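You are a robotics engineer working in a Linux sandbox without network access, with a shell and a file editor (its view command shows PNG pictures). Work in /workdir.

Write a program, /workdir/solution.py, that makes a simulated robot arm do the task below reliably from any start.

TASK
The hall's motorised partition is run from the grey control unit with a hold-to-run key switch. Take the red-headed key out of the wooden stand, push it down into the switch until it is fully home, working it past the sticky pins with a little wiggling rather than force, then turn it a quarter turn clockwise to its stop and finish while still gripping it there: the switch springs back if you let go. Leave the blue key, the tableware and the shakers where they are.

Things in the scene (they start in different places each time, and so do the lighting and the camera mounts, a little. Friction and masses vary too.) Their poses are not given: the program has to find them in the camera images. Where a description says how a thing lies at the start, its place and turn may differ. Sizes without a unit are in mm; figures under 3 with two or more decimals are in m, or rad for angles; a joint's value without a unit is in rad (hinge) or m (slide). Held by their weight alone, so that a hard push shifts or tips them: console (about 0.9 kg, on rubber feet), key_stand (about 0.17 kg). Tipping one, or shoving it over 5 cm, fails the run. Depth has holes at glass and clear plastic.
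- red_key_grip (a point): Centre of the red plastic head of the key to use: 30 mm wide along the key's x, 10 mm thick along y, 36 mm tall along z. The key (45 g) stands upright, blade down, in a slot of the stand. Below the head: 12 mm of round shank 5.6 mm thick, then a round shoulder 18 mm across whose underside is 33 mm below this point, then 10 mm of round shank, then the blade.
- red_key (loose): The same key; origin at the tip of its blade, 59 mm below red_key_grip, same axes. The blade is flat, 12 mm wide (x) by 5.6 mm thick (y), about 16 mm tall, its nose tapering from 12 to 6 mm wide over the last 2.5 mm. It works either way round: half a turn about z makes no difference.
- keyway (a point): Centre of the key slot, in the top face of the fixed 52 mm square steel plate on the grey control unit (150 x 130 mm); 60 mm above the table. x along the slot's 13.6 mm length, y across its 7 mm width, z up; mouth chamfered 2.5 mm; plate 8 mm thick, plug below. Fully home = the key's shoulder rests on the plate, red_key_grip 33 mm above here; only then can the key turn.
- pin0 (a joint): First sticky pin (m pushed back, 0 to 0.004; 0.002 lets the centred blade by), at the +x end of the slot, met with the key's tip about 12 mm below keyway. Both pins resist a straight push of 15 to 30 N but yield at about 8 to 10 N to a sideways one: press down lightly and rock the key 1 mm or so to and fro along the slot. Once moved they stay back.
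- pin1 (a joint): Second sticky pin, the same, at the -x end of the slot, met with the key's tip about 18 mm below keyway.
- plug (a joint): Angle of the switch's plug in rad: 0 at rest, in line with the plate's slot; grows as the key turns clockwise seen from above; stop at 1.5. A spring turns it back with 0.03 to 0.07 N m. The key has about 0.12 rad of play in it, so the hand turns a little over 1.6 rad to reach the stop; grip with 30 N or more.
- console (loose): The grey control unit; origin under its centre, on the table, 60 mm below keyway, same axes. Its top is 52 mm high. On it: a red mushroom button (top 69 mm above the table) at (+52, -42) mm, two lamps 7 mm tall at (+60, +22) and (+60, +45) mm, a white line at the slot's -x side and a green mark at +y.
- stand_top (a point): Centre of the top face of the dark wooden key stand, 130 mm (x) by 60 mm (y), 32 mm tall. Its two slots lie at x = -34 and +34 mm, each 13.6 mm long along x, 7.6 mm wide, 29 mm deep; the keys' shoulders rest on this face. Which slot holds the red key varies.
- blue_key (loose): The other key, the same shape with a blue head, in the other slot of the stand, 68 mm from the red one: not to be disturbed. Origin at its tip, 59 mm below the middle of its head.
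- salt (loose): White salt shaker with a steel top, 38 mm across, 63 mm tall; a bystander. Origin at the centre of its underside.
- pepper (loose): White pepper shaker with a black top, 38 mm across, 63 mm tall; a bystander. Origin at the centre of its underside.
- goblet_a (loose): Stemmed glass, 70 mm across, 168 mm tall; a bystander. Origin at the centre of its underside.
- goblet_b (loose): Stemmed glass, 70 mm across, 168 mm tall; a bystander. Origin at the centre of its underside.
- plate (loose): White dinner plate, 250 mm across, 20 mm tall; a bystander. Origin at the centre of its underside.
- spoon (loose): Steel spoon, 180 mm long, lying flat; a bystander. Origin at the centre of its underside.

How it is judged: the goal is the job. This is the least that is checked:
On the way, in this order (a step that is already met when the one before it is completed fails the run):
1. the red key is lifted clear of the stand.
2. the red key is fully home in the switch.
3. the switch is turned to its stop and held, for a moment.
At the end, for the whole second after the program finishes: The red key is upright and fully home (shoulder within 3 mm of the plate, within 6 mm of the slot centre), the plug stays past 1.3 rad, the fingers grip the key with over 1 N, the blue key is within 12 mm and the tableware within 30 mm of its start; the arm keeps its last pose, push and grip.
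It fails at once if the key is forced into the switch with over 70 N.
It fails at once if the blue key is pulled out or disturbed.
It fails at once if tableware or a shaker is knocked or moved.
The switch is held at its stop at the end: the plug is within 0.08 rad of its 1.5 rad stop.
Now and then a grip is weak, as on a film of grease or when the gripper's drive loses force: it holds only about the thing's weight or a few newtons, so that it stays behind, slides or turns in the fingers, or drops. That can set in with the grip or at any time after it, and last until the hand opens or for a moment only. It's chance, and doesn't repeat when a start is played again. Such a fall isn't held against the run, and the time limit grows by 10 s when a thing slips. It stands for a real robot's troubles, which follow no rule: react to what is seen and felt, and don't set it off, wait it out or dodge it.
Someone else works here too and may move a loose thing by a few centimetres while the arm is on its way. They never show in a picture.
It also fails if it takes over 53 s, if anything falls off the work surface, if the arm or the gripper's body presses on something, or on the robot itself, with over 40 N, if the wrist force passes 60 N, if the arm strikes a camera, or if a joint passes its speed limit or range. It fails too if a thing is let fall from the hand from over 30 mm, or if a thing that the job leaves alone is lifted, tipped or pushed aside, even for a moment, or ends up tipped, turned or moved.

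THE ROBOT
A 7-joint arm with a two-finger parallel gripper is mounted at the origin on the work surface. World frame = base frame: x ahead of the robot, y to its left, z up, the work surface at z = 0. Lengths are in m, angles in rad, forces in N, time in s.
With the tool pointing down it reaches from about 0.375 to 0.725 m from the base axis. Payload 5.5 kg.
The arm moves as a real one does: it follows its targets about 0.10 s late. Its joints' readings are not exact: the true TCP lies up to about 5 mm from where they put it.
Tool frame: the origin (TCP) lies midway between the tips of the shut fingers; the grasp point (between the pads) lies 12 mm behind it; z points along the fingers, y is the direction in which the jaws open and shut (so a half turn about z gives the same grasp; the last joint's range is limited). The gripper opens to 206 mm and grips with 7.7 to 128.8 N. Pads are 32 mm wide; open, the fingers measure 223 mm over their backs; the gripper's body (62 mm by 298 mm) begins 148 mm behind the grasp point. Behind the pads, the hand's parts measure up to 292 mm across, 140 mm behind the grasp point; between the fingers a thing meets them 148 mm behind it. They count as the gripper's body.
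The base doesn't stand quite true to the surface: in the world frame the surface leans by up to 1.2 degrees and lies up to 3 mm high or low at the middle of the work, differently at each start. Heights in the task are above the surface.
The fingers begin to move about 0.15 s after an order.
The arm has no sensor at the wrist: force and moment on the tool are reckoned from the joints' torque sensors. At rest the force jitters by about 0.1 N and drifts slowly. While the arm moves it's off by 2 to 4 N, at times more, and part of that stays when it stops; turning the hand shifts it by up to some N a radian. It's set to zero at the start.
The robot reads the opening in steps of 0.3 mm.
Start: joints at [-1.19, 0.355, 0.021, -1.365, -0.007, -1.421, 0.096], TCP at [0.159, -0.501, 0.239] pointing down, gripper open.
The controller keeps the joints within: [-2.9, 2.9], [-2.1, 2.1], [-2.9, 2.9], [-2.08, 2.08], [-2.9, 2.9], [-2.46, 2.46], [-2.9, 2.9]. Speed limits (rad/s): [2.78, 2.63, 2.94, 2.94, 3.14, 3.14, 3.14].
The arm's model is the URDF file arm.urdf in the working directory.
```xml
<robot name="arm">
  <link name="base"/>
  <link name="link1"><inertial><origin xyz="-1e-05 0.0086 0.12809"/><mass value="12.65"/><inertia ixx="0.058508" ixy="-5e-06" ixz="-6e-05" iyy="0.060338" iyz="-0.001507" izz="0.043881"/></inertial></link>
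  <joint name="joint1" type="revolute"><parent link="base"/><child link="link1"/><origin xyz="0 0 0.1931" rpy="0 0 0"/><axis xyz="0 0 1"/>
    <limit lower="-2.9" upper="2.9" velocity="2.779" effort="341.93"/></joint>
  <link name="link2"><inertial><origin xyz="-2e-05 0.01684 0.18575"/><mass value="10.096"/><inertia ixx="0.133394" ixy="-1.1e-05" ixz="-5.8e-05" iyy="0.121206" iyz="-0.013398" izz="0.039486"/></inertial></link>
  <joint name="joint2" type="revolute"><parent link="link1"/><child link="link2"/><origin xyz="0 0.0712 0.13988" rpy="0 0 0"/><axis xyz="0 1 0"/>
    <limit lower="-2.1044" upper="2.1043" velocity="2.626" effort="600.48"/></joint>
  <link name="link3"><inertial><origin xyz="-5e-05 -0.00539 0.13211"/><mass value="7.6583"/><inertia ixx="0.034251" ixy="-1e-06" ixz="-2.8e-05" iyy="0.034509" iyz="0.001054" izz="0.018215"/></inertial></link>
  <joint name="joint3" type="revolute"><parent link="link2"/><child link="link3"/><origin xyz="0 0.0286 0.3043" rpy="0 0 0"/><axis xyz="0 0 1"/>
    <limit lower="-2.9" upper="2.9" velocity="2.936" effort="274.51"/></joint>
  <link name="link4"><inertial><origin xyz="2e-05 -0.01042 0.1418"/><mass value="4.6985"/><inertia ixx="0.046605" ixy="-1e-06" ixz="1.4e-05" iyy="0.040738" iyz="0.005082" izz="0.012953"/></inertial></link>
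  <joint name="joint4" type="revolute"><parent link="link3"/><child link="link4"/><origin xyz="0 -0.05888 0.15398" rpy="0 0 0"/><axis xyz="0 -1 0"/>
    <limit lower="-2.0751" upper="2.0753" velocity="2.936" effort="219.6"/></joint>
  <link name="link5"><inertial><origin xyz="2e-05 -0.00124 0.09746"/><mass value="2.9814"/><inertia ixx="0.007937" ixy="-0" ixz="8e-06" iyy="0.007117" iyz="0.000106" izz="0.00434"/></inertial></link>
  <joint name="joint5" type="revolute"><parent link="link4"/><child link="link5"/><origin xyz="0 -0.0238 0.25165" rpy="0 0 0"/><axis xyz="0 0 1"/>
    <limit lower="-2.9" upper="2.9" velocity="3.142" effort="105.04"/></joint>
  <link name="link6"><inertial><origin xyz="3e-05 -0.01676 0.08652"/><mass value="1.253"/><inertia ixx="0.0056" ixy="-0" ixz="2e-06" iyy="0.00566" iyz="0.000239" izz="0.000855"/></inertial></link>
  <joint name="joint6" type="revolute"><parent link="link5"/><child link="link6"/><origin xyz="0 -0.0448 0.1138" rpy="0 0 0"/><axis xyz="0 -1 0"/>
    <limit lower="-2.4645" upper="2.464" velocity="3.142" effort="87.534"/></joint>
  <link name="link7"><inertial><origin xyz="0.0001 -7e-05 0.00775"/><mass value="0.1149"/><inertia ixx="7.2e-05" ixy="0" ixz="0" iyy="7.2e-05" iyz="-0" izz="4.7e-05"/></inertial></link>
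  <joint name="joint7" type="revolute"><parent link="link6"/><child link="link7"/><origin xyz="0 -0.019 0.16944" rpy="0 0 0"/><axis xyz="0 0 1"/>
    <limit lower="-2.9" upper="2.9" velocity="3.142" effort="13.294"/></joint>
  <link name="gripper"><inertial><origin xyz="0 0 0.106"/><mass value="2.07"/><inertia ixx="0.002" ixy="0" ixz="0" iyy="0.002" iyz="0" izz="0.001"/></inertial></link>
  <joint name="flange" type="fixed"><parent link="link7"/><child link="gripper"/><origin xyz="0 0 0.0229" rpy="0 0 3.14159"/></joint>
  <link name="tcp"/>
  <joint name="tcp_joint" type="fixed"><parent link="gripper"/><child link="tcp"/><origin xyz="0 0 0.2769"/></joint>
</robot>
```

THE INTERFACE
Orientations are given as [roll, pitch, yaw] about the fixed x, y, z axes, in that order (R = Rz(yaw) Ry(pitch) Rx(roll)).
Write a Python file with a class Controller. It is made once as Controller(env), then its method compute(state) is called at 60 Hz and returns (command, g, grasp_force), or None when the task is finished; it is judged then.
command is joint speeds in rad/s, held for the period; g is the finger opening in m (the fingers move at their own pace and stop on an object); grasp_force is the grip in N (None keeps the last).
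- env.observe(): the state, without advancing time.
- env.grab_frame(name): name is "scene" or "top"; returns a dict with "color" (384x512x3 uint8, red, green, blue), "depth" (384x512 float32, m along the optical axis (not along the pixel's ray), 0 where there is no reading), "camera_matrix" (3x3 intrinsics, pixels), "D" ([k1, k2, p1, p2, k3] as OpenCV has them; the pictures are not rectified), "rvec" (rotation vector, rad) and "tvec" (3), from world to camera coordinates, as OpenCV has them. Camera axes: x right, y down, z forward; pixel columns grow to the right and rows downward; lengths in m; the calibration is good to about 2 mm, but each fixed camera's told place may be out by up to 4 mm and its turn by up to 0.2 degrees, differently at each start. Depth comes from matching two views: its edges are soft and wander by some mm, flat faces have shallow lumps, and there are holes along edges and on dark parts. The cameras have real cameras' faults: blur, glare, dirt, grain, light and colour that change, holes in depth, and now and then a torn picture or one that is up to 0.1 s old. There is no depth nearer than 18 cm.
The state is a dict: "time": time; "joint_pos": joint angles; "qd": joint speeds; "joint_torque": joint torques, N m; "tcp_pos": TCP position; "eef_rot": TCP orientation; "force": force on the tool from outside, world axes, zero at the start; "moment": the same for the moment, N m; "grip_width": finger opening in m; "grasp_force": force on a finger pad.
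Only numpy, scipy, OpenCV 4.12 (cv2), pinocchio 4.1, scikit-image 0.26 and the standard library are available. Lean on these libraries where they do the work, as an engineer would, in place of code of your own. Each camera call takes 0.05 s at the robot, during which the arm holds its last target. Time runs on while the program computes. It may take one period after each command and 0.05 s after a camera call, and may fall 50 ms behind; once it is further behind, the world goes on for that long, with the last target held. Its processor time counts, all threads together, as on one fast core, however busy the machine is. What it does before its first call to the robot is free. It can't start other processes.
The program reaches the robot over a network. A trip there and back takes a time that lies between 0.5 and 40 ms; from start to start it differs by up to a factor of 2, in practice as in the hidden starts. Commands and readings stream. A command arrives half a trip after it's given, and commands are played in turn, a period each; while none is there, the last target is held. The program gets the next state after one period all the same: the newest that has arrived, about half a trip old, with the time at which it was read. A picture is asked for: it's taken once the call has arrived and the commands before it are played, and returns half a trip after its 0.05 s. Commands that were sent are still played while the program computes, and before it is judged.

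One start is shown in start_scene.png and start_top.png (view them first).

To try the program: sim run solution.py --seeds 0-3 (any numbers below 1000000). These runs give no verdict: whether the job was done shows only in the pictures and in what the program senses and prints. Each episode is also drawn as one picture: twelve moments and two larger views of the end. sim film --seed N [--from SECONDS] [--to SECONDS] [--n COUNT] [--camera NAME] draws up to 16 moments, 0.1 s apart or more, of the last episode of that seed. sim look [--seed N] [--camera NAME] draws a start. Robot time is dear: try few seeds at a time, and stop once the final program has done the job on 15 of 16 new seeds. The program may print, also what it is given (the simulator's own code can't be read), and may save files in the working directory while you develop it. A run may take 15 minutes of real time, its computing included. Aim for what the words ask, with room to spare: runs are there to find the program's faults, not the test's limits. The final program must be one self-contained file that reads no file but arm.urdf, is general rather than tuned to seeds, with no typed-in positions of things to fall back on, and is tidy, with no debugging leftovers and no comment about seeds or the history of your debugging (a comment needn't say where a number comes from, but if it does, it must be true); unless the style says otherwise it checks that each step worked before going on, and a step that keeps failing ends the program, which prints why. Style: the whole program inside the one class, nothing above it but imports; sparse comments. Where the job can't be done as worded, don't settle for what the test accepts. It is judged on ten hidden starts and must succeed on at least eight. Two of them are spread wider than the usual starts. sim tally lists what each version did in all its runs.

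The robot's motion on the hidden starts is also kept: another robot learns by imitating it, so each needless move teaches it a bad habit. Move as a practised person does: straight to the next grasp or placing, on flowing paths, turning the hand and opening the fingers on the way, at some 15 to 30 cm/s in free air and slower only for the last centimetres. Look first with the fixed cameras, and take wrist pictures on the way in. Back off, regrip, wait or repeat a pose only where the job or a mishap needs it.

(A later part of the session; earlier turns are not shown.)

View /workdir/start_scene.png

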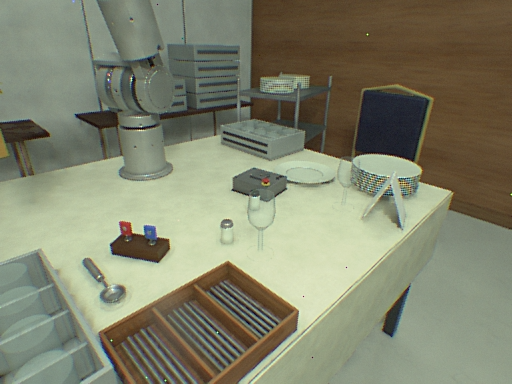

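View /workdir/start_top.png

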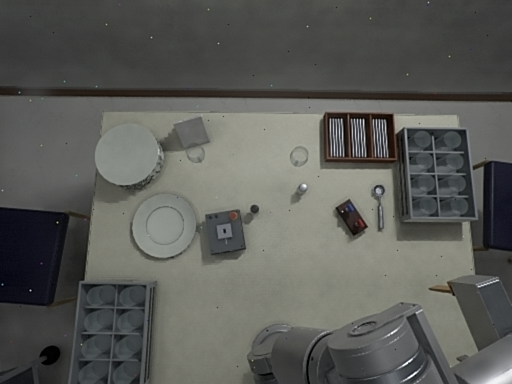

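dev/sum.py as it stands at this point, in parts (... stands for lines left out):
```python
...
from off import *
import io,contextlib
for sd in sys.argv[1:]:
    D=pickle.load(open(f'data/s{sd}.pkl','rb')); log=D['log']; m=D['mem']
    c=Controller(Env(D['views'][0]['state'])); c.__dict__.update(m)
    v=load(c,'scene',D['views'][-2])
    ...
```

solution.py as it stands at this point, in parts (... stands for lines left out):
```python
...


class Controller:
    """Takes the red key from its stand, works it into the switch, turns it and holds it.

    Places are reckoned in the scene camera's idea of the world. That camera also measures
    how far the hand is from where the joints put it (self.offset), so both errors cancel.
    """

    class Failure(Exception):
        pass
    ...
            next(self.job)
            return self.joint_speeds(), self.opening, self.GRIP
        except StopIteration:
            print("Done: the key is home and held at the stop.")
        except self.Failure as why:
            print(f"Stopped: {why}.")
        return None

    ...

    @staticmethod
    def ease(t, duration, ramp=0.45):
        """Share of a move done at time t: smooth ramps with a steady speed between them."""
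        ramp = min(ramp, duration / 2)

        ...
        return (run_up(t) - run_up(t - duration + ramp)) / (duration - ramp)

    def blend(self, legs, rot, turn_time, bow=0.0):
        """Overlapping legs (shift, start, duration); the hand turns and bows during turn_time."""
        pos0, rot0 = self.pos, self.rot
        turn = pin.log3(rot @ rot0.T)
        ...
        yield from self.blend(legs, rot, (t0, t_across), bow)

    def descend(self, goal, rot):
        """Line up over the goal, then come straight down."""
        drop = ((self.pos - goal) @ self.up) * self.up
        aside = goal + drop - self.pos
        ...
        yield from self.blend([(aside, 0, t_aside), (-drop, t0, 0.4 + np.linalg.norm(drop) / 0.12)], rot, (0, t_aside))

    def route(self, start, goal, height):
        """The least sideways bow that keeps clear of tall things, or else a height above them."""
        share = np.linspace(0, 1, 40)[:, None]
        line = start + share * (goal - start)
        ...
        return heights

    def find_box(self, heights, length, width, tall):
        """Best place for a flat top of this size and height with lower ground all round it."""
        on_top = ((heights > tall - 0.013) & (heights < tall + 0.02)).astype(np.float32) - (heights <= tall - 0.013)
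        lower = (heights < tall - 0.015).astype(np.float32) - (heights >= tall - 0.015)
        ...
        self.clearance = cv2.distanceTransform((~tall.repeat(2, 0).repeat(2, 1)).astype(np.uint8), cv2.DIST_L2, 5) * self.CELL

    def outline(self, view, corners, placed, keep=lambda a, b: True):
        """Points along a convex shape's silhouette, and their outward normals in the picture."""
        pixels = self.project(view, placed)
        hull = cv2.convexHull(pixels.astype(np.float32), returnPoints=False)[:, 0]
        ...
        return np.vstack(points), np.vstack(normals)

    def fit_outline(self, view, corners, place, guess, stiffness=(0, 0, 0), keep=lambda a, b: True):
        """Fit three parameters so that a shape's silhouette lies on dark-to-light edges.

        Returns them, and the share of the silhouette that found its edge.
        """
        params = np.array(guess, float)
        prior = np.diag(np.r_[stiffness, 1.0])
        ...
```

```bash
cd /workdir; cp solution.py dev/v5_solution.py; cat > solution.py <<'E'
import cv2
import numpy as np
import pinocchio as pin
from scipy import ndimage


class Controller:
    """Takes the red key from its stand, works it into the switch, turns it and holds it.

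    Places are reckoned in the scene camera's idea of the world. That camera also measures
    how far the hand is from where the joints put it (self.offset), so both errors cancel.
    The job is a generator that sets the hand's target and yields once per control period.
    """

    class Mishap(Exception):
        """Calls for finding the key and gripping it afresh."""

    class Failure(Exception):
        """Ends the program."""

    DT = 1 / 60
    DOWN = np.diag([1.0, -1.0, -1.0])
    JOINTS = [0, 1, 3, 4, 5, 6]
    JOINT_RANGE = np.array([2.9, 2.1, 2.9, 2.08, 2.9, 2.46, 2.9]) - 0.03
    JOINT_SPEED = 2.0
    STICTION = np.array([2.5, 2.5, 0, 2.5, 0, 2.2, 0]) * 1e-3
    FLANGE = 0.277  # the moment is given about the flange, this far behind the TCP

    CONSOLE, STAND = (0.150, 0.130, 0.052), (0.130, 0.060, 0.032)
    KEYWAY_Z, HEAD_Z, SLOT_X = 0.060, 0.065, 0.034
    KEY_LENGTH = 0.059  # tip to the middle of the head
    BLADE = 0.026  # tip to shoulder
    BITE = 0.008  # fingertips below the middle of the head
    TURN = 1.67  # the plug's travel, the key's play, and a light lean on the stop
    GRIP, CARRY_HEIGHT = 70.0, 0.155
    AIMS = np.array([(0, 0), (0, 4.5), (0, -4.5), (0, 9), (0, -9), (8, 2), (-8, -2), (8, -3), (-8, 3)]) * 1e-3

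    CELL, GRID_ORIGIN, GRID_SHAPE = 0.004, np.array([0.24, -0.56]), (156, 280)

    def __init__(self, env):
        self.env = env
        self.model = pin.buildModelFromUrdf("arm.urdf")
        self.data = self.model.createData()
        self.tcp = self.model.getFrameId("tcp")
        self.console_shape = np.vstack([self.box(0.150, 0.130, 0, 0.052), self.box(0.154, 0.134, 0, 0.004)])
        self.stand_shape = self.box(0.130, 0.060, 0, 0.032)
        self.rays = {}

        self.state = env.observe()
        self.q = np.array(self.state["joint_pos"])
        self.pos, self.rot = self.lookout = self.forward(self.q)
        self.velocity, self.offset, self.hand_seen = np.zeros(3), np.zeros(3), False
        self.heading, self.lead, self.touching = np.zeros(7), np.zeros(7), False
        self.opening, self.holding = self.state["grip_width"], False
        self.weak_time, self.faltered = 0.0, False
        self.key_in_hand = pin.SE3.Identity()
        self.tare()
        self.job = self.run()

    def compute(self, state):
        self.state = state
        weak = self.holding and state["grasp_force"] < 0.5 * self.GRIP
        self.weak_time = self.weak_time + self.DT if weak else 0.0
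        self.faltered |= weak
        before = self.pos - self.offset
        try:
            if self.holding and state["grip_width"] < 0.004:
                self.job.throw(self.Mishap("the key has left the fingers"))
            else:
                next(self.job)
        except StopIteration:
            print("Done: the key is home and held at the stop.")
            return None
        except self.Failure as why:
            print(f"Stopped: {why}.")
            return None
        self.velocity = (self.pos - self.offset - before) / self.DT
        return self.joint_speeds(), self.opening, self.GRIP

    # ---- the job ----

    def run(self):
        top, _ = self.survey()
        self.red_side = self.find_red_side(top)
        where, trouble = "stand", None
        for _ in range(6):
            try:
                if where == "fallen":
                    yield from self.pick_fallen_key()
                else:
                    yield from self.pick_standing_key(where)
                if where != "switch":
                    yield from self.carry_key()
                yield from self.insert_key()
                if where != "fallen":
                    yield from self.turn_key()
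                    return
            except self.Mishap as why:
                trouble = why
                print(f"{self.state['time']:.1f} s: {why}; gripping afresh.")
            where = yield from self.find_key()
        raise self.Failure(f"too many mishaps, the last being that {trouble}")

    def pick_standing_key(self, where):
        depth = self.BLADE

        def grasp():
            self.console[2] = self.nearest_yaw(self.console[2], self.console, -0.52)
            if where == "switch":
                head, yaw = self.keyway() + (self.KEY_LENGTH - depth) * self.up, self.console[2]
            else:
                head = self.stand_head()
                yaw = self.nearest_yaw(self.stand[2], head, np.clip(self.wrist(self.console, self.console[2]), -1.1, 1.1))
            return head - self.BITE * self.up, self.axes(yaw) @ self.DOWN

        self.opening = 0.040
        goal, rot = grasp()
        if np.linalg.norm((goal - self.pos)[:2]) + 0.1 * self.angle(rot) > 0.03:
            yield from self.travel(goal + 0.055 * self.up, rot)
        view = yield from self.look_closely("console" if where == "switch" else "stand", tips=True)
        if where == "switch":
            rise = self.head_shift(view, grasp()[0] + self.BITE * self.up, self.axes(self.console[2]), 0.022, -0.008)
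            depth = self.BLADE - np.clip(0.006 if rise is None else rise, 0, 0.016)
        goal, rot = grasp()
        yield from self.descend(goal, rot)
        yield from self.close(0.010)
        tip = rot.T @ (goal - self.hand()) * [1, 0, 1] + [0, 0, self.KEY_LENGTH - self.BITE]
        self.key_in_hand = pin.SE3(self.DOWN, tip)

    def carry_key(self):
        yield from self.travel(*self.hand_for_depth(-0.03), gently=True)
        yield from self.aim_key()

    def aim_key(self):
        """Look at the switch, the hand and the key in it, and line up. Tells whether things had moved."""
        before = self.hand_for_depth(0)[0]
        view = yield from self.look_closely("console", tips=False)
        if self.upright():
            head = self.tip() + self.KEY_LENGTH * self.up
            slid = self.head_shift(view, head, self.rot @ self.DOWN, 0.006, -0.028)
            if slid is not None and slid < -0.004:
                self.key_in_hand.translation[2] -= slid
        goal, rot = self.hand_for_depth(0)
        moved = np.linalg.norm(goal - before) > 0.004
        aside = self.level(goal - self.pos)
        if np.linalg.norm(aside) > 0.008 or self.angle(rot) > 0.04:
            yield from self.shift(aside, rot)
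        return moved

    def insert_key(self, least=0.017):
        aims = list(self.AIMS)
        for _ in range(len(aims)):
            if (yield from self.work_in(aims[0], least)):
                return
            print(f"{self.state['time']:.1f} s: the key missed the slot.")
            self.touching = False
            yield from self.shift(self.hand() - self.pos + 0.014 * self.up, self.rot)
            moved = yield from self.aim_key()
            aims = list(self.AIMS) if moved else aims[1:]
        raise self.Failure("the key cannot find the slot")

    def work_in(self, aim, least):
        """Lower the key, rock it past the pins and seat it at least this deep. False if it lands on the plate."""
        axes = self.axes(self.console[2])
        goal, rot = self.hand_for_depth(0)
        aside = self.level(goal - self.pos) + axes[:, :2] @ aim if self.depth() < 0.005 else np.zeros(3)
        turn = pin.log3(rot @ self.rot.T)
        speed, phase, rock, stuck, deepest = 0.0, 0.0, 0.0, 0.0, self.depth()
        for tick in range(round(20 / self.DT)):
            depth, load = self.depth(), axes.T @ self.load()
            gap = (self.pos - goal) @ self.up - (0.008 if self.faltered else 0.002)
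            self.touching = gap < 0.004
            if gap > 0.002 and load[2] < 5:
                self.tare(0.15)
            if depth > deepest + 0.0005:
                deepest, stuck = depth, 0.0
            elif stuck or load[2] > 4:
                stuck += self.DT

            hard_stop = load[2] > max(20, 4 * abs(load[0]))
            if depth > least and (hard_stop or (depth > self.BLADE - 0.0025 and load[2] > 9 and stuck > 0.1)):
                return True
            if depth < 0.005 and stuck > 0.9:
                return False
            if depth > self.BLADE + 0.006:
                raise self.Mishap("the key has slid up between the fingers")
            if depth > 0.011 and (self.weak_time > 0.3 or self.key_in_hand.translation[2] > self.KEY_LENGTH + 0.004):
                raise self.Mishap("the grip is too poor to push with")
            if stuck > 4:
                break

            pace = np.interp(depth, [0.001, 0.004, 0.008, 0.011, 0.018, 0.021], [0.006, 0.014, 0.014, 0.007, 0.007, 0.0035])
            speed = min(speed + 0.4 * self.DT, max(pace, 3.5 * gap))
            step = np.r_[self.give_way(load, 1.0), -self.sink(load[2], 10 + 2 * min(stuck, 2), speed)]
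            at_pins = 0.010 < depth < 0.021 or (depth > 0.005 and stuck > 0.4)
            if at_pins or phase % np.pi > 1e-6:
                phase = round(phase * 20 / np.pi + 1) * np.pi / 20 + 1e-9
                swing = (0.0015 + 0.0004 * min(stuck, 2.5)) * np.sin(phase)
                step[0], rock = 0.3 * step[0] + swing - rock, swing
            share = self.ease((tick + 1) * self.DT, 0.45) - self.ease(tick * self.DT, 0.45)
            self.pos = self.pos + axes @ step + share * aside
            self.rot = pin.exp3(share * turn) @ self.rot
            yield
        raise self.Mishap("the key is jammed")

    def turn_key(self):
        for _ in range(3):
            seated = self.depth()
            if (yield from self.twist(self.TURN, seated)):
                yield from self.shift(self.hand() - self.pos - 0.0002 * self.up, self.rot)
                self.console = self.locate(self.look("scene"), self.console, self.console_shape, search=False)
                yield from self.wait(0.1)
                if abs(self.turned() - self.TURN) < 0.045 and not self.weak_time and self.state["grip_width"] < 0.012:
                    return
                if abs(self.turned() - self.TURN) < 0.2 and not self.weak_time:
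                    continue
            weak = self.weak_time > 0
            yield from self.twist(0.0, seated)
            if weak:
                raise self.Mishap("the grip is too weak to hold the switch")
            print(f"{self.state['time']:.1f} s: the key will not turn; it is not home yet.")
            self.console = self.locate(self.look("scene"), self.console, self.console_shape)
            yield from self.insert_key(least=seated + 0.0015)
        raise self.Mishap("the key will not turn to the stop")

    def twist(self, target, seated):
        """Turn the seated key to an angle, keeping it lightly down. False if it balks or the grip fails."""
        axes = self.axes(self.console[2])
        angle, speed, rest = self.turned(self.rot), 0.0, self.state["moment"] @ self.up
        forward, given = target > angle, np.zeros(2)
        while abs(target - angle) > 1e-4:
            if forward and (self.state["moment"] @ self.up - rest > 0.65 or self.weak_time > 0.3):
                return False
            pace = np.interp(angle, [0.2, 0.45], [0.6, 1.3]) if forward else 1.3
            speed = min(speed + 4 * self.DT, pace, np.sqrt(4 * abs(target - angle)))
            step = np.clip(target - angle, -speed * self.DT, speed * self.DT)
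            angle += step
            load = axes.T @ self.load()
            aside = np.clip(given + self.give_way(load, 2.5), -0.006, 0.006) - given
            given += aside
            # Once turned, the blade lies under the plate: rising further would lift the unit.
            relief = np.clip(0.00005 * (load[2] - 10), -0.0003, 0.0007)
            rise = (self.hand_for_depth(seated - relief)[0] - self.pos) @ self.up
            self.pos = self.pos + axes @ np.r_[aside, np.clip(rise, -0.01 * self.DT, 0.01 * self.DT)]
            self.rot = pin.exp3(-step * self.up) @ self.rot
            yield
        return True

    # ---- getting the key back ----

    def find_key(self):
        """Let go, rise, and tell where the key is: in the stand, in the switch, or fallen."""
        self.holding = self.touching = False
        self.opening, lost_at, velocity = 0.046, self.pos, self.velocity
        for share in np.linspace(1, 0, 12):
            self.pos = self.pos + share * velocity * self.DT
            yield
        for _ in range(30):
            if self.state["grip_width"] < 0.036:
                yield
        rise = 0.145 - self.height(self.pos)
        if rise > 0.01:
            yield from self.shift(rise * self.up, self.rot)
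        view = self.look("scene")
        for where, head in (("switch", self.keyway() + 0.040 * self.up), ("stand", self.stand_head())):
            if np.linalg.norm((head - lost_at)[:2]) < 0.06 and self.red_profile(view, head, 0.014, 0.004).mean() > 0.15:
                return where

        yield from self.travel(self.lookout[0], self.lookout[1])
        yield from self.settle()
        top, scene = self.survey()
        head = self.find_red_head(top, lost_at)
        for where, place in (("switch", self.keyway() + 0.033 * self.up), ("stand", self.stand_head())):
            if np.linalg.norm((head - place)[:2]) < 0.012 and (head - place) @ self.up > -0.012:
                return where
        levels = np.array([0, self.STAND[2], self.CONSOLE[2]])
        support = levels[abs(levels + 0.010 - self.height(head)).argmin()]
        head = head + (support + 0.0065 - self.height(head)) * self.up
        self.fallen = head, self.find_blade_direction(top, scene, head)
        return "fallen"

    def pick_fallen_key(self):
        """Grip a lying key by its head's edges with the hand slanted, so that it can be stood up."""
        head, direction = self.fallen
        plan = self.plan_slanted_grasp(head, direction) if self.height(head) < 0.02 else None
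        if plan is None:
            plan = yield from self.lay_key_in_the_open(head, direction)
        pos, rot, key_in_hand, self.console[2] = plan
        yield from self.travel(pos + 0.06 * self.up, rot)
        yield from self.touch_down(pos, rot)
        yield from self.close(0.030)
        self.key_in_hand = key_in_hand

    def lay_key_in_the_open(self, head, direction):
        """Move a lying key to where, and turn it to how, the slanted hand can take it."""
        spots = np.mgrid[0.40:0.64:0.04, -0.32:0.33:0.04].reshape(2, -1).T
        room = self.lookup(ndimage.maximum_filter(self.obstacles, 33), spots) < 0.018
        spots = sorted(spots[room], key=lambda spot: np.linalg.norm(spot - head[:2]))
        choices = ((self.place(np.r_[spot, 0], np.array([0, 0, 0.0065])), np.arctan2(spot[1], spot[0]) + turn)
                   for spot in spots[:25] for turn in (-1.57, 1.57, -1.9, 1.9))
        for spot, new_direction in choices:
            plan = self.plan_slanted_grasp(spot, new_direction)
            if plan:
                break
        else:
            raise self.Failure("there is no room to stand the fallen key up")
        flip = min((0, np.pi), key=lambda f: max(abs(self.wrist(head, direction + f)), abs(self.wrist(spot, new_direction + f))))
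        pos, rot = head - 0.0065 * self.up, self.axes(direction + flip) @ self.DOWN
        if not self.reachable([(pos + 0.1 * self.up, rot), (pos, rot)]) or not self.body_clear(pos, rot):
            raise self.Failure("the fallen key lies where the hand cannot get at it")
        self.opening = 0.042
        yield from self.travel(pos + 0.07 * self.up, rot)
        yield from self.touch_down(pos, rot)
        yield from self.close(0.030)
        pos, rot = spot - 0.0065 * self.up, self.axes(new_direction + flip) @ self.DOWN
        yield from self.travel(pos + 0.03 * self.up, rot, gently=True, height=0.11)
        yield from self.touch_down(pos, rot)
        self.holding, self.opening = False, 0.046
        yield from self.wait(0.3)
        yield from self.shift(0.04 * self.up, rot)
        return plan

    def plan_slanted_grasp(self, head, direction):
        """Hand pose, grip and switch yaw that let a lying key be both taken and put in; else None."""
        along, across, up = self.axes(direction).T
        approach = (along - up) / np.sqrt(2)
        pos = head - 0.0065 * up - 0.002 * along + 0.016 * (along + up) / np.sqrt(2)
        blade = np.cos(0.08) * along + np.sin(0.08) * up  # the shoulder props the blade up a little
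        for jaws in (across, -across):
            rot = np.c_[np.cross(jaws, approach), jaws, approach]
            if abs(self.wrist(pos, self.yaw(rot))) > 2.4 or not self.body_clear(pos, rot, fingers=True):
                continue
            key = pin.SE3(np.c_[jaws, np.cross(jaws, blade), -blade], head + self.KEY_LENGTH * blade)
            grip = pin.SE3(rot, pos).actInv(key)
            for yaw in sorted(self.console[2] + np.array([0, np.pi]), key=lambda a: -self.axes(a)[:, 0] @ jaws):
                home = pin.SE3(self.axes(yaw), self.keyway() - self.BLADE * up) * grip.inverse()
                end, end_rot = home.translation, home.rotation
                if abs(self.wrist(end, self.yaw(end_rot))) > 2.4 or not self.body_clear(end, end_rot, fingers=True):
                    continue
                stops = [(pos + 0.14 * up, rot), (pos, rot), (pos + 0.14 * up, rot), (end + 0.07 * up, end_rot), (end, end_rot)]
                if self.reachable(stops):
                    return pos, rot, grip, yaw
        return None

    def body_clear(self, pos, rot, fingers=False):
        parts = np.mgrid[-0.04:0.041:0.02, -0.16:0.161:0.02, -0.15:-0.14:1].reshape(3, -1).T
        if fingers:
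            parts = np.vstack([parts, np.mgrid[-0.02:0.021:0.02, -0.036:0.037:0.072, -0.15:0:0.01].reshape(3, -1).T])
        parts = parts @ rot.T + pos
        below = self.lookup(self.obstacles, parts[:, :2], outside=0.1)
        return not np.any((below > 0.022) & (below > self.height(parts) - 0.004))

    def reachable(self, stops):
        q, (pos0, rot0) = self.q, (self.pos, self.rot)
        for pos1, rot1 in stops:
            turning = self.turning(pos0, rot0, pos1, rot1)
            steps = 2 + int(15 * np.linalg.norm(pos1 - pos0) + 4 * np.linalg.norm(pin.log3(rot1 @ rot0.T)))
            for share in np.linspace(0, 1, steps)[1:]:
                pos = pos0 + share * (pos1 - pos0)
                q = self.inverse(q, pos, turning(share))
                if (abs(q) > self.JOINT_RANGE - 0.03).any() or min(-q[3], -q[5]) < 0.3:
                    return False
            if np.linalg.norm(self.forward(q)[0] - pos1) > 0.005:
                return False
            pos0, rot0 = pos1, rot1
        return True

    def touch_down(self, pos, rot):
        """Come down until the fingertips meet the surface they are at in this pose, and ease off it."""
        yield from self.descend(pos + 0.008 * self.up, rot)
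        yield from self.settle()
        self.touching = True
        self.tare()
        while self.load() @ self.up < 6 and (self.pos - pos) @ self.up > -0.009:
            self.pos = self.pos - 0.006 * self.DT * self.up
            yield
        self.touching = False
        yield from self.shift(self.level(pos - self.pos) + ((self.hand() - self.pos) @ self.up + 0.0008) * self.up, rot)

    # ---- touch and grip ----

    def tare(self, rate=1.0):
        wrench = np.r_[self.state["force"], self.state["moment"]]
        self.zero = wrench if rate == 1 else self.zero + rate * (wrench - self.zero)

    def load(self):
        """Force on the key's tip, leaning on the moment, which is the steadier reading."""
        wrench = np.r_[self.state["force"], self.state["moment"]] - self.zero
        lever = pin.skew(self.rot @ (self.key_in_hand.translation + [0, 0, self.FLANGE]))
        return np.linalg.solve(np.eye(3) + 50 * lever.T @ lever, wrench[:3] + 50 * lever.T @ wrench[3:])

    def give_way(self, load, slack):
        excess = load[:2] - np.clip(load[:2], -slack, slack)
        return np.clip(0.0008 * excess, -0.006, 0.006) * self.DT

    def sink(self, felt, press, speed):
        """One period's descent: at this speed while free, and towards this pressing force in contact."""
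        return np.clip(0.0004 * (press - felt) + speed * np.clip((5 - felt) / 2, 0, 1), -0.008, speed) * self.DT

    def close(self, width):
        for _ in range(3):
            opening, self.opening = self.opening, 0.0
            for _ in range(45):
                if self.state["grasp_force"] < 0.1:
                    self.tare()
                yield
                if self.state["grasp_force"] > 0.8 * self.GRIP:
                    break
            if abs(self.state["grip_width"] - width) > 0.003:
                self.opening = opening
                raise self.Mishap("the fingers did not close on the key's head")
            if self.state["grasp_force"] > 0.8 * self.GRIP:
                self.holding, self.faltered = True, False
                return
            print(f"{self.state['time']:.1f} s: the grip is weak; closing again.")
            self.opening = opening
            yield from self.wait(0.4)
        raise self.Failure("the gripper gives no force")

    # ---- motion ----

    def forward(self, q):
        pin.framesForwardKinematics(self.model, self.data, q)
        return self.data.oMf[self.tcp].translation.copy(), self.data.oMf[self.tcp].rotation.copy()

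    def inverse(self, q, pos, rot):
        q = q.copy()
        for _ in range(2):
            here, facing = self.forward(q)
            error = np.r_[pos - here, pin.log3(rot @ facing.T)]
            jac = pin.computeFrameJacobian(self.model, self.data, q, self.tcp, pin.LOCAL_WORLD_ALIGNED)[:, self.JOINTS]
            q[self.JOINTS] += np.linalg.solve(jac.T @ jac + 1e-4 * np.eye(6), jac.T @ error)
        return q

    def joint_speeds(self):
        q = np.clip(self.inverse(self.q, self.pos - self.offset, self.rot), -self.JOINT_RANGE, self.JOINT_RANGE)
        step = (q - self.q) / max(1.0, abs(q - self.q).max() / (self.JOINT_SPEED * self.DT))
        self.q = self.q + step
        # A joint sticks for a moment when it reverses; in free air a lead that soon fades carries it through.
        heading = np.clip(self.heading + step / 0.001, -1, 1)
        change = (not self.touching) * self.STICTION * (heading - self.heading) - self.lead * self.DT / 0.25
        self.heading, self.lead = heading, self.lead + change
        return (step + change) / self.DT

    def wait(self, seconds):
        for _ in range(round(seconds / self.DT)):
            yield

    def settle(self):
        for _ in range(20):
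            yield
            if abs(self.state["qd"]).max() < 0.02:
                return

    @staticmethod
    def ease(t, duration, ramp=0.45):
        """Share of a move done at time t: smooth ramps with a steady speed between them."""
        ramp = min(ramp, duration / 2)

        def run_up(s):
            u = min(max(s / ramp, 0), 1)
            return ramp * (u**3 - u**4 / 2) + max(s - ramp, 0)

        return (run_up(t) - run_up(t - duration + ramp)) / (duration - ramp)

    def spin(self, pos0, rot0, pos1, rot1):
        """The hand's turn about the vertical, the way round that keeps the last joint within its range."""
        swing = np.arctan2(pos1[1], pos1[0]) - np.arctan2(pos0[1], pos0[0])
        return swing - self.wrist(pos1, self.yaw(rot1)) + self.wrist(pos0, self.yaw(rot0))

    def turning(self, pos0, rot0, pos1, rot1):
        spin = np.array([0, 0, self.spin(pos0, rot0, pos1, rot1)])
        tilt = pin.log3(pin.exp3(-spin) @ rot1 @ rot0.T)
        return lambda share: pin.exp3(share * spin) @ pin.exp3(share * tilt) @ rot0

    def blend(self, legs, rot, turn_time, bow=0.0):
        """Overlapping legs (shift, start, duration); the hand turns and bows during turn_time."""
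        start = self.pos
        turning = self.turning(start, self.rot, start + sum(leg[0] for leg in legs), rot)
        for tick in range(1, int(max(t0 + span for _, t0, span in legs) / self.DT) + 2):
            t = tick * self.DT
            share = self.ease(t - turn_time[0], turn_time[1])
            self.pos = start + sum(shift * self.ease(t - t0, span) for shift, t0, span in legs) + bow * np.sin(np.pi * share)
            self.rot = turning(share)
            yield

    def shift(self, by, rot):
        span = 0.35 + max(np.linalg.norm(by) / 0.15, self.angle(rot))
        yield from self.blend([(by, 0, span)], rot, (0, span))

    def travel(self, goal, rot, gently=False, height=CARRY_HEIGHT):
        """Up (gently at first, to draw a key), across round any tall thing, and down, in one flowing move."""
        bow, height = self.route(self.pos, goal, height)
        lift, drop = max(height - self.height(self.pos), 0.0), max(height - self.height(goal), 0.0)
        across = goal + drop * self.up - self.pos - lift * self.up
        angle = max(abs(self.spin(self.pos, self.rot, goal, rot)), self.angle(rot))
        t_lift, t_drop = 0.45 + lift / 0.25, 0.45 + drop / 0.2
        t_across = 0.45 + max((np.linalg.norm(across) + np.linalg.norm(bow)) / 0.28, angle / 1.1, 0.2)
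        legs, t0 = [(lift * self.up, 0, t_lift)], 0.5 * t_lift * (lift > 0.03)
        if gently and lift > 0.03:
            legs, t0 = [(0.022 * self.up, 0, 0.9), ((lift - 0.022) * self.up, 0.45, t_lift)], t0 + 0.45
        legs += [(across, t0, t_across), (-drop * self.up, t0 + t_across - 0.45, t_drop if drop else 0.45)]
        yield from self.blend(legs, rot, (t0, t_across), bow)

    def descend(self, goal, rot):
        """Line up over the goal, then come straight down."""
        aside = self.level(goal - self.pos)
        drop = goal - self.pos - aside
        far = np.linalg.norm(aside) + 0.05 * self.angle(rot)
        t_aside = 0.3 + far / 0.12
        legs = [(aside, 0, t_aside), (drop, 0.0 if far < 0.010 else t_aside - 0.25, 0.4 + np.linalg.norm(drop) / 0.12)]
        self.tare()
        for _ in self.blend(legs, rot, (0, t_aside)):
            if self.load() @ self.up > 14:
                self.pos, self.velocity = self.hand(), np.zeros(3)
                raise self.Mishap("the fingers came down on something")
            yield

    def route(self, start, goal, height):
        """The least sideways bow that keeps clear of tall things, or else a height above them."""
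        share = np.linspace(0, 1, 40)[:, None]
        side = np.cross(self.up, goal - start)
        side /= np.linalg.norm(side) + 1e-9
        for amount in sorted(np.arange(-6, 7) * 0.02, key=abs):
            path = (start + share * (goal - start) + amount * side * np.sin(np.pi * share))[:, :2]
            room, radius = self.lookup(self.clearance, path, outside=1.0), np.linalg.norm(path, axis=1)
            within_reach = radius.min() >= min(0.35, radius[0], radius[-1]) and radius.max() <= max(0.73, radius[0], radius[-1])
            if within_reach and room.min() >= min(0.07, 0.9 * room[0], 0.9 * room[-1]):
                return amount * side, height
        return np.zeros(3), height + 0.10

    # ---- geometry ----

    @staticmethod
    def box(length, width, z0, z1):
        return np.array([[a * length / 2, b * width / 2, z] for z in (z0, z1) for a in (-1, 1) for b in (-1, 1)])

    @staticmethod
    def wrap(angle):
        return (angle + np.pi) % (2 * np.pi) - np.pi

    @staticmethod
    def yaw(rot):
        return np.arctan2(rot[0, 1], -rot[1, 1])

    def wrist(self, pos, yaw):
        """About the last joint's angle with the hand pointing down at this place and yaw."""
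        return self.wrap(np.arctan2(pos[1], pos[0]) - yaw)

    def nearest_yaw(self, yaw, pos, wrist):
        return min((yaw, self.wrap(yaw + np.pi)), key=lambda a: abs(self.wrist(pos, a) - wrist))

    def angle(self, rot):
        return np.linalg.norm(pin.log3(rot @ self.rot.T))

    def upright(self):
        return self.rot[2, 2] < -0.99

    def turned(self, rot=None):
        rot = pin.rpy.rpyToMatrix(self.state["eef_rot"]) if rot is None else rot
        return self.wrap(self.console[2] - self.yaw(rot))

    def level(self, vector):
        return vector - (vector @ self.up) * self.up

    def height(self, points, table=None):
        table = self.table if table is None else table
        return points[..., 2] - points[..., :2] @ table[:2] - table[2]

    def axes(self, yaw):
        x = self.level(np.array([np.cos(yaw), np.sin(yaw), 0]))
        x /= np.linalg.norm(x)
        return np.array([x, pin.skew(self.up) @ x, self.up]).T

    def place(self, pose, points):
        """Points of a thing that stands on the table at pose = (x, y, yaw)."""
        return points @ self.axes(pose[2]).T + [pose[0], pose[1], pose[:2] @ self.table[:2] + self.table[2]]

    def keyway(self):
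        return self.place(self.console, np.array([0, 0, self.KEYWAY_Z]))

    def stand_head(self):
        return self.place(self.stand, np.array([self.red_side * self.SLOT_X, 0, self.HEAD_Z]))

    def hand(self):
        return self.state["tcp_pos"] + self.offset

    def tip(self):
        return self.hand() + self.rot @ self.key_in_hand.translation

    def depth(self):
        return (self.keyway() - self.tip()) @ self.up

    def hand_for_depth(self, depth):
        pose = pin.SE3(self.axes(self.console[2]), self.keyway() - depth * self.up) * self.key_in_hand.inverse()
        return pose.translation.copy(), pose.rotation.copy()

    def lookup(self, grid, places, outside=0.0):
        return ndimage.map_coordinates(grid, ((places - self.GRID_ORIGIN) / self.CELL).T, order=0, cval=outside)

    @staticmethod
    def project(view, points):
        flat = np.ascontiguousarray(points, float).reshape(-1, 3)
        pixels = cv2.projectPoints(flat, view["rvec"], view["tvec"], view["camera_matrix"], view["D"])[0]
        return pixels.reshape(*np.shape(points)[:-1], 2)

    @staticmethod
    def sample(image, pixels, how=cv2.INTER_LINEAR):
        return cv2.remap(image, np.asarray(pixels, np.float32), None, how)

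    # ---- vision: the table and what stands on it ----

    def look(self, name):
        view = dict(self.env.grab_frame(name))
        view["state"] = self.state = self.env.observe()
        if name not in self.rays:
            rows, cols = view["depth"].shape
            pixels = np.mgrid[:rows, :cols][::-1].reshape(2, -1).T.astype(np.float32)
            flat = cv2.undistortPoints(pixels[:, None], view["camera_matrix"], view["D"])
            self.rays[name] = np.dstack([flat.reshape(rows, cols, 2), np.ones((rows, cols), np.float32)])
        rot = cv2.Rodrigues(view["rvec"])[0]
        view["eye"], view["rays"] = -rot.T @ view["tvec"], cv2.transform(self.rays[name], rot.T)
        view["points"] = view["rays"] * view["depth"][..., None] + view["eye"].astype(np.float32)
        view["soft"] = cv2.GaussianBlur(view["color"].astype(np.float32), (0, 0), 0.6)
        r, g, b = cv2.split(view["soft"])
        view["grey"], view["red"] = 0.6 * g + 0.4 * b, (r - g - 0.7 * abs(g - b)) / (r + g + 40)
        return view

    def survey(self):
        """Find the table, the control unit, the stand and the obstacles, with the arm out of the way."""
        known = getattr(self, "stand", None)
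        for _ in range(5):
            top, scene = self.look("top"), self.look("scene")
            self.table = self.fit_table(scene)
            self.up = np.r_[-self.table[:2], 1] / np.linalg.norm(np.r_[self.table[:2], 1])
            heights = self.height_map(top)
            poses, gaps = [], []
            for size, shape in ((self.CONSOLE, self.console_shape), (self.STAND, self.stand_shape)):
                rough = self.find_box(heights, *size)
                if rough is None:
                    break
                pose = self.fit_outline(top, shape, self.place, rough)[0]
                poses.append(self.locate(scene, pose, shape, search=False))
                gaps.append(poses[-1] - pose)
            if len(gaps) == 2 and abs(np.array(gaps)[:, :2]).max() < 0.02 and abs(gaps[0] - gaps[1])[:2].max() < 0.008:
                break
        if len(poses) < 2:
            raise self.Failure("cannot find the control unit and the stand")
        self.console, self.stand = poses
        if known is not None and np.cos(known[2] - self.stand[2]) < 0:
            self.stand[2] += np.pi
        self.top_shift = np.mean(gaps, 0) * [1, 1, 0]
        self.map_obstacles(top, scene, heights)
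        return top, scene

    def fit_table(self, view):
        points = view["points"][::2, ::2].reshape(-1, 3).astype(float)
        points = points[(abs(points[:, 0] - 0.52) < 0.26) & (abs(points[:, 1]) < 0.45) & (abs(points[:, 2]) < 0.03)]
        basis, flat = np.c_[points[:, :2], np.ones(len(points))], slice(None)
        for limit in (0.010, 0.006, 0.005, 0.005):
            table = np.linalg.lstsq(basis[flat], points[flat, 2], rcond=None)[0]
            flat = abs(self.height(points, table)) < limit
        return table

    def height_map(self, view):
        points = view["points"][view["depth"] > 0]
        cells = np.round((points[:, :2] - self.GRID_ORIGIN) / self.CELL).astype(int)
        inside = ((cells >= 0) & (cells < self.GRID_SHAPE)).all(1)
        heights = np.full(self.GRID_SHAPE, np.nan, np.float32)
        np.fmax.at(heights, tuple(cells[inside].T), self.height(points[inside], self.fit_table(view)).astype(np.float32))
        return heights

    def find_box(self, heights, length, width, tall):
        """Best place for a flat top of this size and height with lower ground all round it."""
        on_top = ((heights > tall - 0.013) & (heights < tall + 0.02)).astype(np.float32) - (heights <= tall - 0.013)
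        lower = (heights < tall - 0.015).astype(np.float32) - (heights >= tall - 0.015)
        on_top, lower = (cv2.blur(image, (3, 3))[::2, ::2] for image in (on_top, lower))
        cell, best, pose = 2 * self.CELL, 0.9, None
        a, b = np.mgrid[-14:15, -14:15] * cell
        for yaw in np.radians(np.arange(-90, 90, 6)):
            x, y = a * np.cos(yaw) + b * np.sin(yaw), b * np.cos(yaw) - a * np.sin(yaw)
            beyond = np.maximum(abs(x) - length / 2, abs(y) - width / 2)
            inner, ring = beyond < -0.002, (beyond > 0.003) & (beyond < 0.016)
            score = cv2.filter2D(on_top, -1, inner / inner.sum()) + cv2.filter2D(lower, -1, ring / ring.sum())
            _, peak, _, (j, i) = cv2.minMaxLoc(score)
            if peak > best:
                best, pose = peak, np.r_[self.GRID_ORIGIN + cell * np.array([i, j]), yaw]
        return pose

    def map_obstacles(self, top, scene, heights):
        """Heights of things, and distances to the tall ones. A goblet is where both cameras lack depth."""
        cells = np.moveaxis(np.indices(self.GRID_SHAPE), 0, -1)[::2, ::2] * self.CELL + self.GRID_ORIGIN
        bowls = np.dstack([cells, np.full(cells.shape[:2], 0.135)])
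        glass = True
        for view in (top, scene):
            holes = cv2.medianBlur((view["depth"] == 0).astype(np.uint8), 5)
            glass = glass & (self.sample(holes, self.project(view, bowls), cv2.INTER_NEAREST) > 0)
        glass = ndimage.binary_opening(glass, np.ones((3, 3))).repeat(2, 0).repeat(2, 1)
        self.obstacles = np.where(glass, 0.17, cv2.medianBlur(np.nan_to_num(heights), 3))
        self.clearance = cv2.distanceTransform((self.obstacles < 0.095).astype(np.uint8), cv2.DIST_L2, 5) * self.CELL

    def outline(self, view, corners, placed, keep=None):
        """Points along a convex shape's silhouette, and their outward normals in the picture."""
        pixels = self.project(view, placed)
        hull = cv2.convexHull(pixels.astype(np.float32), returnPoints=False)[:, 0]
        points, normals = [], []
        for a, b in zip(hull, np.roll(hull, -1)):
            edge = pixels[b] - pixels[a]
            length = np.linalg.norm(edge)
            if length > 5 and (keep is None or keep(corners[a], corners[b])):
                along = np.arange(2, length - 1.5)[:, None] / length
                points.append(corners[a] + along * (corners[b] - corners[a]))
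                normals.append(np.tile([edge[1] / length, -edge[0] / length], (len(along), 1)))
        return np.vstack(points), np.vstack(normals)

    def fit_outline(self, view, corners, place, guess, stiffness=(0, 0, 0), keep=None):
        """Fit three parameters so that a shape's silhouette lies on dark-to-light edges.

        Returns them, and the share of the silhouette that found its edge.
        """
        params = np.array(guess, float)
        prior = np.diag(np.r_[stiffness, 1.0])
        for reach in (4.0, 2.5, 1.5):
            points, normals = self.outline(view, corners, place(params, corners), keep)
            pixels = self.project(view, place(params, points))
            steps = np.arange(-reach - 0.5, reach + 0.51, 0.25)
            profile = self.sample(view["grey"], pixels[:, None] + steps[:, None] * normals[:, None], cv2.INTER_CUBIC)
            slope = profile[:, 4:] - profile[:, :-4]
            shift = steps[2:-2][slope.argmax(1)]
            trust = np.clip(slope.max(1) / max(np.percentile(slope.max(1), 60), 5), 0, 1) * (abs(shift) < reach)
            moved = [self.project(view, place(params + 1e-4 * e, points)) - pixels for e in np.eye(3)]
            # The last column lets the silhouette swell or shrink, as blur and glare make it do.
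            jac = np.c_[np.sum(np.array(moved) * normals, 2).T / 1e-4, np.ones(len(points))]
            pull, weight = prior @ np.r_[guess - params, 0], trust
            for _ in range(6):
                step = np.linalg.lstsq(np.vstack([jac * weight[:, None], prior]), np.r_[shift * weight, pull], rcond=None)[0]
                miss = shift - jac @ step
                weight = trust / np.hypot(1, miss / 0.4)
            params += step[:3]
        return params, np.mean((abs(miss) < 0.6) & (trust > 0.3))

    def locate(self, view, pose, shape, search=True):
        """A thing's pose in this view, near the given one or, with search, some centimetres from it."""
        found, quality = self.fit_outline(view, shape, self.place, pose)
        if search:
            gradient = np.dstack([cv2.Sobel(view["grey"], -1, 1, 0), cv2.Sobel(view["grey"], -1, 0, 1)])
            gradient /= np.sqrt(gradient[..., :1] ** 2 + gradient[..., 1:] ** 2) + 40
            shifts = np.mgrid[-0.07:0.071:0.005, -0.07:0.071:0.005].reshape(2, -1).T
            best, start = -np.inf, pose
            for turn in np.radians(np.arange(-24, 25, 6)):
                turned = pose + [0, 0, turn]
                points, normals = (a[::3] for a in self.outline(view, shape, self.place(turned, shape)))
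                here, along_x, along_y = (self.project(view, self.place(turned + 0.01 * e, points)) for e in np.eye(3, 3, -1))
                pixels = here + np.tensordot(shifts / 0.01, [along_x - here, along_y - here], 1)
                score = np.einsum("ijk,jk->i", self.sample(gradient, pixels), normals) / len(points)
                if score.max() > best:
                    best, start = score.max(), turned + np.r_[shifts[score.argmax()], 0]
            other, other_quality = self.fit_outline(view, shape, self.place, start)
            if other_quality > quality + 0.05:
                found, quality = other, other_quality
        return found if quality > 0.4 else pose.copy()

    def look_closely(self, thing, tips):
        """Pause to see a thing and the hand in one picture. A surprise must show in two pictures running."""
        yield from self.settle()
        pose, shape = getattr(self, thing), getattr(self, thing + "_shape")
        last = np.r_[pose[:2], self.offset]
        for attempt in range(4):
            view = self.look("scene")
            found = self.locate(view, pose, shape)
            offset = self.measure_hand(view, tips) if self.upright() else self.offset
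            change, last = abs(np.r_[found[:2], offset] - last), np.r_[found[:2], offset]
            if change[:2].max() < 0.003 and change[2:].max() < (0.003 if self.hand_seen or attempt else 0.009):
                break
            yield
        setattr(self, thing, found)
        self.pos, self.offset, self.hand_seen = self.pos + offset - self.offset, offset, True
        return view

    # ---- vision: the hand and the key ----

    def measure_hand(self, view, tips):
        """The hand's offset: sideways from the fingers' edges, up from their tips, away from the body's depth."""
        state = view["state"]
        rot, tcp = pin.rpy.rpyToMatrix(state["eef_rot"]), state["tcp_pos"]
        gap = np.array([0, state["grip_width"] / 2 + 0.0035, 0])
        fingers = np.vstack([self.box(0.032, 0.007, -0.06, 0) + side * gap for side in (-1, 1)])
        sight = view["eye"] - tcp

        def place(offset, points):
            return points @ rot.T + tcp + offset

        guess = self.offset.copy()
        if not self.hand_seen:
            guess[2] = -0.8 * self.height(np.r_[tcp[:2], 0] * [1, 0, 0])
        offset, quality = self.fit_outline(view, fingers, place, guess, (30, 30, 3000), lambda a, b: a[2] != b[2])
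        if quality < 0.35:
            return guess
        if tips:
            near = np.sign(sight @ rot)
            sides = np.c_[np.linspace(-0.012, 0.012, 7), np.full(7, 0.003 * near[1]), np.zeros(7)]
            ends = np.tile([0.014 * near[0], 0, 0], (2, 1))
            edge = np.vstack([ends, sides] if abs(sight @ rot[:, 1]) > 0.3 * np.linalg.norm(sight) else [ends])
            rises = np.arange(-0.009, 0.0091, 0.0005)
            points = place(offset, np.vstack([edge + gap, edge - gap]))[:, None] + rises[:, None] * self.up
            profile = self.sample(view["grey"], self.project(view, points), cv2.INTER_CUBIC).mean(0)
            slope = (profile[:-8] - profile[8:]) * np.exp(-0.5 * (rises[4:-4] / 0.006) ** 2)
            offset = offset + rises[4:-4][slope.argmax()] * self.up * (slope.max() > 4)

        slide = sight / np.linalg.norm(sight[:2]) * [1, 1, tips]
        local = (view["points"][::2, ::2].reshape(-1, 3) - tcp - offset) @ rot
        local = local[abs(local[:, 2] + 0.23) < 0.04]
        pull, weight = 0.0, 2.0
        for axis, half, span in ((0, 0.031, 0.125), (1, 0.149, 0.015)):
            side = np.sign(sight @ rot[:, axis])
            proud, gain = side * local[:, axis] - half, side * slide @ rot[:, axis]
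            face = (abs(proud) < 0.015) & (abs(local[:, 1 - axis]) < span)
            if face.sum() > 15:
                pull += face.sum() * gain * np.median(proud[face])
                weight += face.sum() * gain**2
        return offset + slide * pull / weight

    def find_red_side(self, top):
        head = np.mgrid[-0.012:0.0121:0.004, -0.004:0.0041:0.004, 0.06:0.081:0.01].reshape(3, -1).T
        heads = np.array([self.place(self.stand, head + [side * self.SLOT_X, 0, 0]) for side in (-1, 1)])
        for _ in range(3):
            colour = self.sample(top["soft"], self.project(top, heads - self.top_shift)).mean(1)
            contrast = np.diff(colour[:, 0] - colour[:, 2])[0]
            if abs(contrast) > 8:
                return np.sign(contrast)
            top = self.look("top")
        raise self.Failure("cannot tell the red key from the blue one")

    def red_profile(self, view, centre, high, low):
        """Redness down an upright line through this point, from high to low in millimetre steps."""
        across = np.cross(self.up, view["eye"] - centre)
        rise, aside = np.meshgrid(np.arange(high, low, -0.001), np.arange(-0.014, 0.0141, 0.002), indexing="ij")
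        points = centre + rise[..., None] * self.up + aside[..., None] * across / np.linalg.norm(across)
        return ndimage.uniform_filter1d(self.sample(view["red"], self.project(view, points)), 3, axis=1).max(1)

    def head_shift(self, view, centre, axes, high, low):
        """How far above this centre the upright key's head is, going by its lower edge; None if unseen."""
        sight = view["eye"] - centre
        sag = abs(sight @ axes)[:2] @ [0.012, 0.004] * sight[2] / (sight[:2] @ sight[:2])
        profile = self.red_profile(view, centre - (0.018 + sag) * self.up, high + 0.008, low)
        peak = profile.argmax()
        faded = np.flatnonzero(profile[peak:] < 0.5 * profile[peak])
        return high + 0.008 - 0.001 * (peak + faded[0]) if profile[peak] > 0.14 and len(faded) else None

    def find_red_head(self, top, lost_at):
        """The reddest patch near where the key was lost, other than the unit's button."""
        eye, rays = top["eye"] + self.top_shift, top["rays"]
        ground = eye[:2] + rays[..., :2] * (0.04 - eye[2]) / rays[..., 2:]
        allowed = (np.linalg.norm(ground - lost_at[:2], axis=2) < 0.3) & (np.linalg.norm(ground, axis=2) < 0.78)
        red = cv2.GaussianBlur(top["red"], (0, 0), 1.5) * allowed
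        buttons = self.project(top, self.place(self.console, np.array([[0.052, -0.042, 0.066], [-0.052, 0.042, 0.066]])) - self.top_shift)
        button = buttons[self.sample(top["red"], buttons[None]).argmax()]
        cv2.circle(red, tuple(button.round().astype(int).tolist()), 6, 0, -1)
        _, peak, _, (col, row) = cv2.minMaxLoc(red)
        if peak < 0.04:
            raise self.Failure("the red key is nowhere to be seen")
        labels = ndimage.label(red > 0.55 * peak)[0]
        patch = ndimage.binary_fill_holes(labels == labels[row, col])
        seen = top["points"][patch & (top["depth"] > 0)]
        tall = np.percentile(self.height(seen, self.fit_table(top)), 60) if len(seen) else 0.01
        ray = rays[patch].mean(0)
        return eye + ray * (tall - self.height(eye)) / (self.height(eye + ray) - self.height(eye))

    def find_blade_direction(self, top, scene, head):
        """The way from a lying key's head in which a thin bar stands out from its surroundings."""
        bar = np.array([[[x, y, 0.003] for x in np.arange(0.024, 0.057, 0.002)] for y in (-0.014, 0, 0.014)])
        rim = np.array([[[x * s, y * s, 0] for x in (-0.015, 0.015) for y in (-0.012, 0.012)] for s in (0.9, 1.6)])
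        directions = np.radians(np.arange(0, 360, 3))
        turns = np.array([self.axes(a).T for a in directions])[:, None]
        score = np.zeros(len(directions))
        for view, centre in ((top, head - self.top_shift), (scene, head)):
            colour = self.sample(view["soft"], self.project(view, bar @ turns + centre).reshape(len(turns), -1, 2))
            left, middle, right = np.moveaxis(colour.reshape(len(turns), 3, -1, 3), 1, 0)
            contrast = np.minimum(abs(middle - left).sum(2), abs(middle - right).sum(2)) / (left + right).sum(2)
            score += np.sqrt(np.minimum(contrast, 0.2)).mean(1) * (1 if view is top else 0.6)
        red = self.sample(top["red"], self.project(top, rim @ turns + head - self.top_shift).reshape(len(turns), -1, 2))
        score += 0.5 * (red[:, :4].mean(1) - red[:, 4:].mean(1))
        return directions[ndimage.gaussian_filter1d(score, 1.5, mode="wrap").argmax()]
E
cat > dev/off2.py <<'E'
import sys; sys.path.insert(0,'dev')
from off import *
for fn in sorted(glob.glob('data/g_*')):
    fr,st=pickle.load(open(fn,'rb')); e=Env(st); e.fr={n:fr[n][0] for n in fr}; c=Controller(e)
    t=time.process_time(); top,sc=c.survey(); c.red_side=c.find_red_side(top); t1=time.process_time()
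    a=c.locate(sc,c.stand+[.04,-.03,.2],c.stand_shape)-c.stand; t2=time.process_time();b=c.locate(sc,c.console+[-.03,-.04,-.2],c.console_shape)-c.console
    print(c.red_side,np.array([t1-t,t2-t1])*1e3,c.top_shift*1e3,a*1e3,b*1e3,'red %.2f %.2f'%(c.red_profile(sc,c.stand_head(),.014,.004).mean(),c.red_profile(sc,c.keyway()+[0,0,.04],.014,.004).mean()),(c.find_red_head(top,c.stand_head())-c.stand_head())*1e3,c.route(c.stand_head(),c.keyway(),.155))
for sd in range(8):
    D=pickle.load(open(f'data/s{sd}.pkl','rb')); V=D['views']; e=Env(V[0]['state']); e.fr={'top':V[0],'scene':V[1]}; c=Controller(e); top,_=c.survey(); c.red_side=c.find_red_side(top)
    v=load(c,'scene',V[2],V[2]['state']); o1=c.measure_hand(v,True); c.offset=o1; c.hand_seen=True
    c.stand=c.locate(v,c.stand,c.stand_shape); r=c.red_profile(v,c.stand_head()+[0,0,0],.014,.004).mean()
    r2=c.red_profile(load(c,'scene',V[4],V[4]['state']),c.stand_head(),.014,.004).mean()
    v=load(c,'scene',V[3],V[3]['state']); o2=c.measure_hand(v,False); c.offset=o2
    old=V[3]['mem']['offset']; hs=c.head_shift(v,c.hand()+c.up*(.008+old[2]-o2[2]),c.axes(c.console[2]),.006,-.028)
    print(sd,'table z %.1f'%(1e3*(c.table[2]+.55*c.table[0])),o1*1e3,o2*1e3,'old',old*1e3,V[4]['mem']['offset']*1e3,'slid',hs,'red full/empty %.2f %.2f'%(r,r2))
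E
python dev/off2.py
```

```text
1.0 [181.4  13.1] [-3.3 -1.8 -0. ] [-0.  -0.  -5.1] [-0.1  0.2  1.2] red 0.23 0.01 [ 1.5 -4.7 -2.2] (array([-0.,  0.,  0.]), 0.155)
1.0 [196.7  13.3] [-2.   5.3 -0. ] [ 0.1 -0.1  0.9] [-0.1  0.   2.2] red 0.34 -0.01 [ 0.1 -1.4 -6.1] (array([-0., -0., -0.]), 0.155)
-1.0 [177.5  12.7] [ 3.4 -0.4  0. ] [ 0.3 -0.1  1.8] [0.1 0.  0.1] red 0.17 -0.01 [0.8 0.7 0.7] (array([-0.,  0.,  0.]), 0.155)
1.0 [172.9  13. ] [-3.2  0.2 -0. ] [-0.1  0.   0.2] [-0.1  0.1 -1. ] red 0.30 0.02 [-2.8 -2.4  1.3] (array([-0.,  0.,  0.]), 0.155)
-1.0 [176.6  12.7] [ 7.4 -8.9  0. ] [-0.   0.1 -0.2] [ 0.  -0.  -0.3] red 0.19 -0.02 [ 0.7 -3.3 -8.1] (array([-0.,  0.,  0.]), 0.155)
1.0 [173.4  13.5] [ 2.   2.3 -0. ] [-0.2  0.1 -0.6] [-0.  -0.  -0.8] red 0.25 -0.01 [ -1.4  -0.9 -11.6] (array([-0., -0.,  0.]), 0.155)
1.0 [166.3  13.8] [5.5 1.2 0. ] [ 0.1 -0.  -1. ] [ 0.3  0.  -4.4] red 0.33 -0.01 [-2.4 -1.6 -8. ] (array([-0., -0.,  0.]), 0.155)
-1.0 [168.8  13.1] [ 4.9  1.1 -0. ] [-0.1 -0.  -1.9] [-0.1  0.1 -0.6] red 0.35 -0.01 [  7.   -0.5 -14.9] (array([-0.,  0.,  0.]), 0.155)
1.0 [166.6  13.7] [ 2.7 -0.9 -0. ] [-0.1  0.  -0.2] [ 0.2 -0.1 -2.1] red 0.31 0.02 [-2.5  0.1 -5.8] (array([-0.,  0.,  0.]), 0.155)
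1.0 [170.5  14. ] [-6.4 -0.4  0. ] [ 0.  -0.   0.1] [ 0.1  0.  -0.9] red 0.33 0.03 [-1.1 -5.  -7.8] (array([-0.,  0.,  0.]), 0.155)
-1.0 [172.5  14.5] [ 5.2 -4.7 -0. ] [0.  0.  1.3] [-0.1 -0.   0.3] red 0.20 0.01 [ 2.5 -1.7 -0.7] (array([-0.,  0., -0.]), 0.155)
-1.0 [175.9  15. ] [ 4.6  2.  -0. ] [-0.  -0.  -0.4] [-0.1  0.1 -1.3] red 0.31 -0.02 [  4.9  -7.8 -29.5] (array([-0., -0.,  0.]), 0.155)
0 table z 7.2 [-0.6  3.   5.8] [-0.4  3.5  5.8] old [-0.7  3.2  6.3] [-0.4  3.5  6.2] slid -0.0009999999999999992 red full/empty 0.28 -0.01
1 table z -0.2 [ 2.5  2.3 -0.4] [ 0.6  1.2 -0.4] old [ 2.5  2.2 -0. ] [0.6 1.2 0. ] slid None red full/empty 0.17 -0.02
2 table z -0.7 [2.7 3.3 0.3] [1.1 4.2 0.3] old [ 2.7  3.3 -1.2] [ 1.2  4.3 -1.3] slid None red full/empty 0.29 0.14
3 table z -5.9 [  0.4   4.5 -12. ] [ -2.8   5.5 -12. ] old [-1.   4.7 21.8] [-4.1  0.3 21.6] slid None red full/empty 0.32 0.15
4 table z 8.3 [1.6 2.8 5.1] [-0.6  2.4  5.1] old [1.5 2.8 0.8] [-0.6  2.6  0.7] slid 0.003000000000000001 red full/empty 0.18 -0.02
5 table z -1.9 [ 2.4  2.4 -2.5] [-0.   4.4 -2.5] old [1.8 2.5 6.9] [-0.1  4.4  6.9] slid None red full/empty 0.28 0.08
6 table z 3.2 [1.7 3.9 2. ] [-1.4  5.   2. ] old [  1.2   2.9 -29.8] [ -1.9   5.7 -29.8] slid None red full/empty 0.26 0.29
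7 table z 2.8 [3.3 2.6 2.9] [3.  3.3 2.9] old [3.3 2.6 3.7] [3.  3.4 3.7] slid 0.002 red full/empty 0.34 -0.01
```

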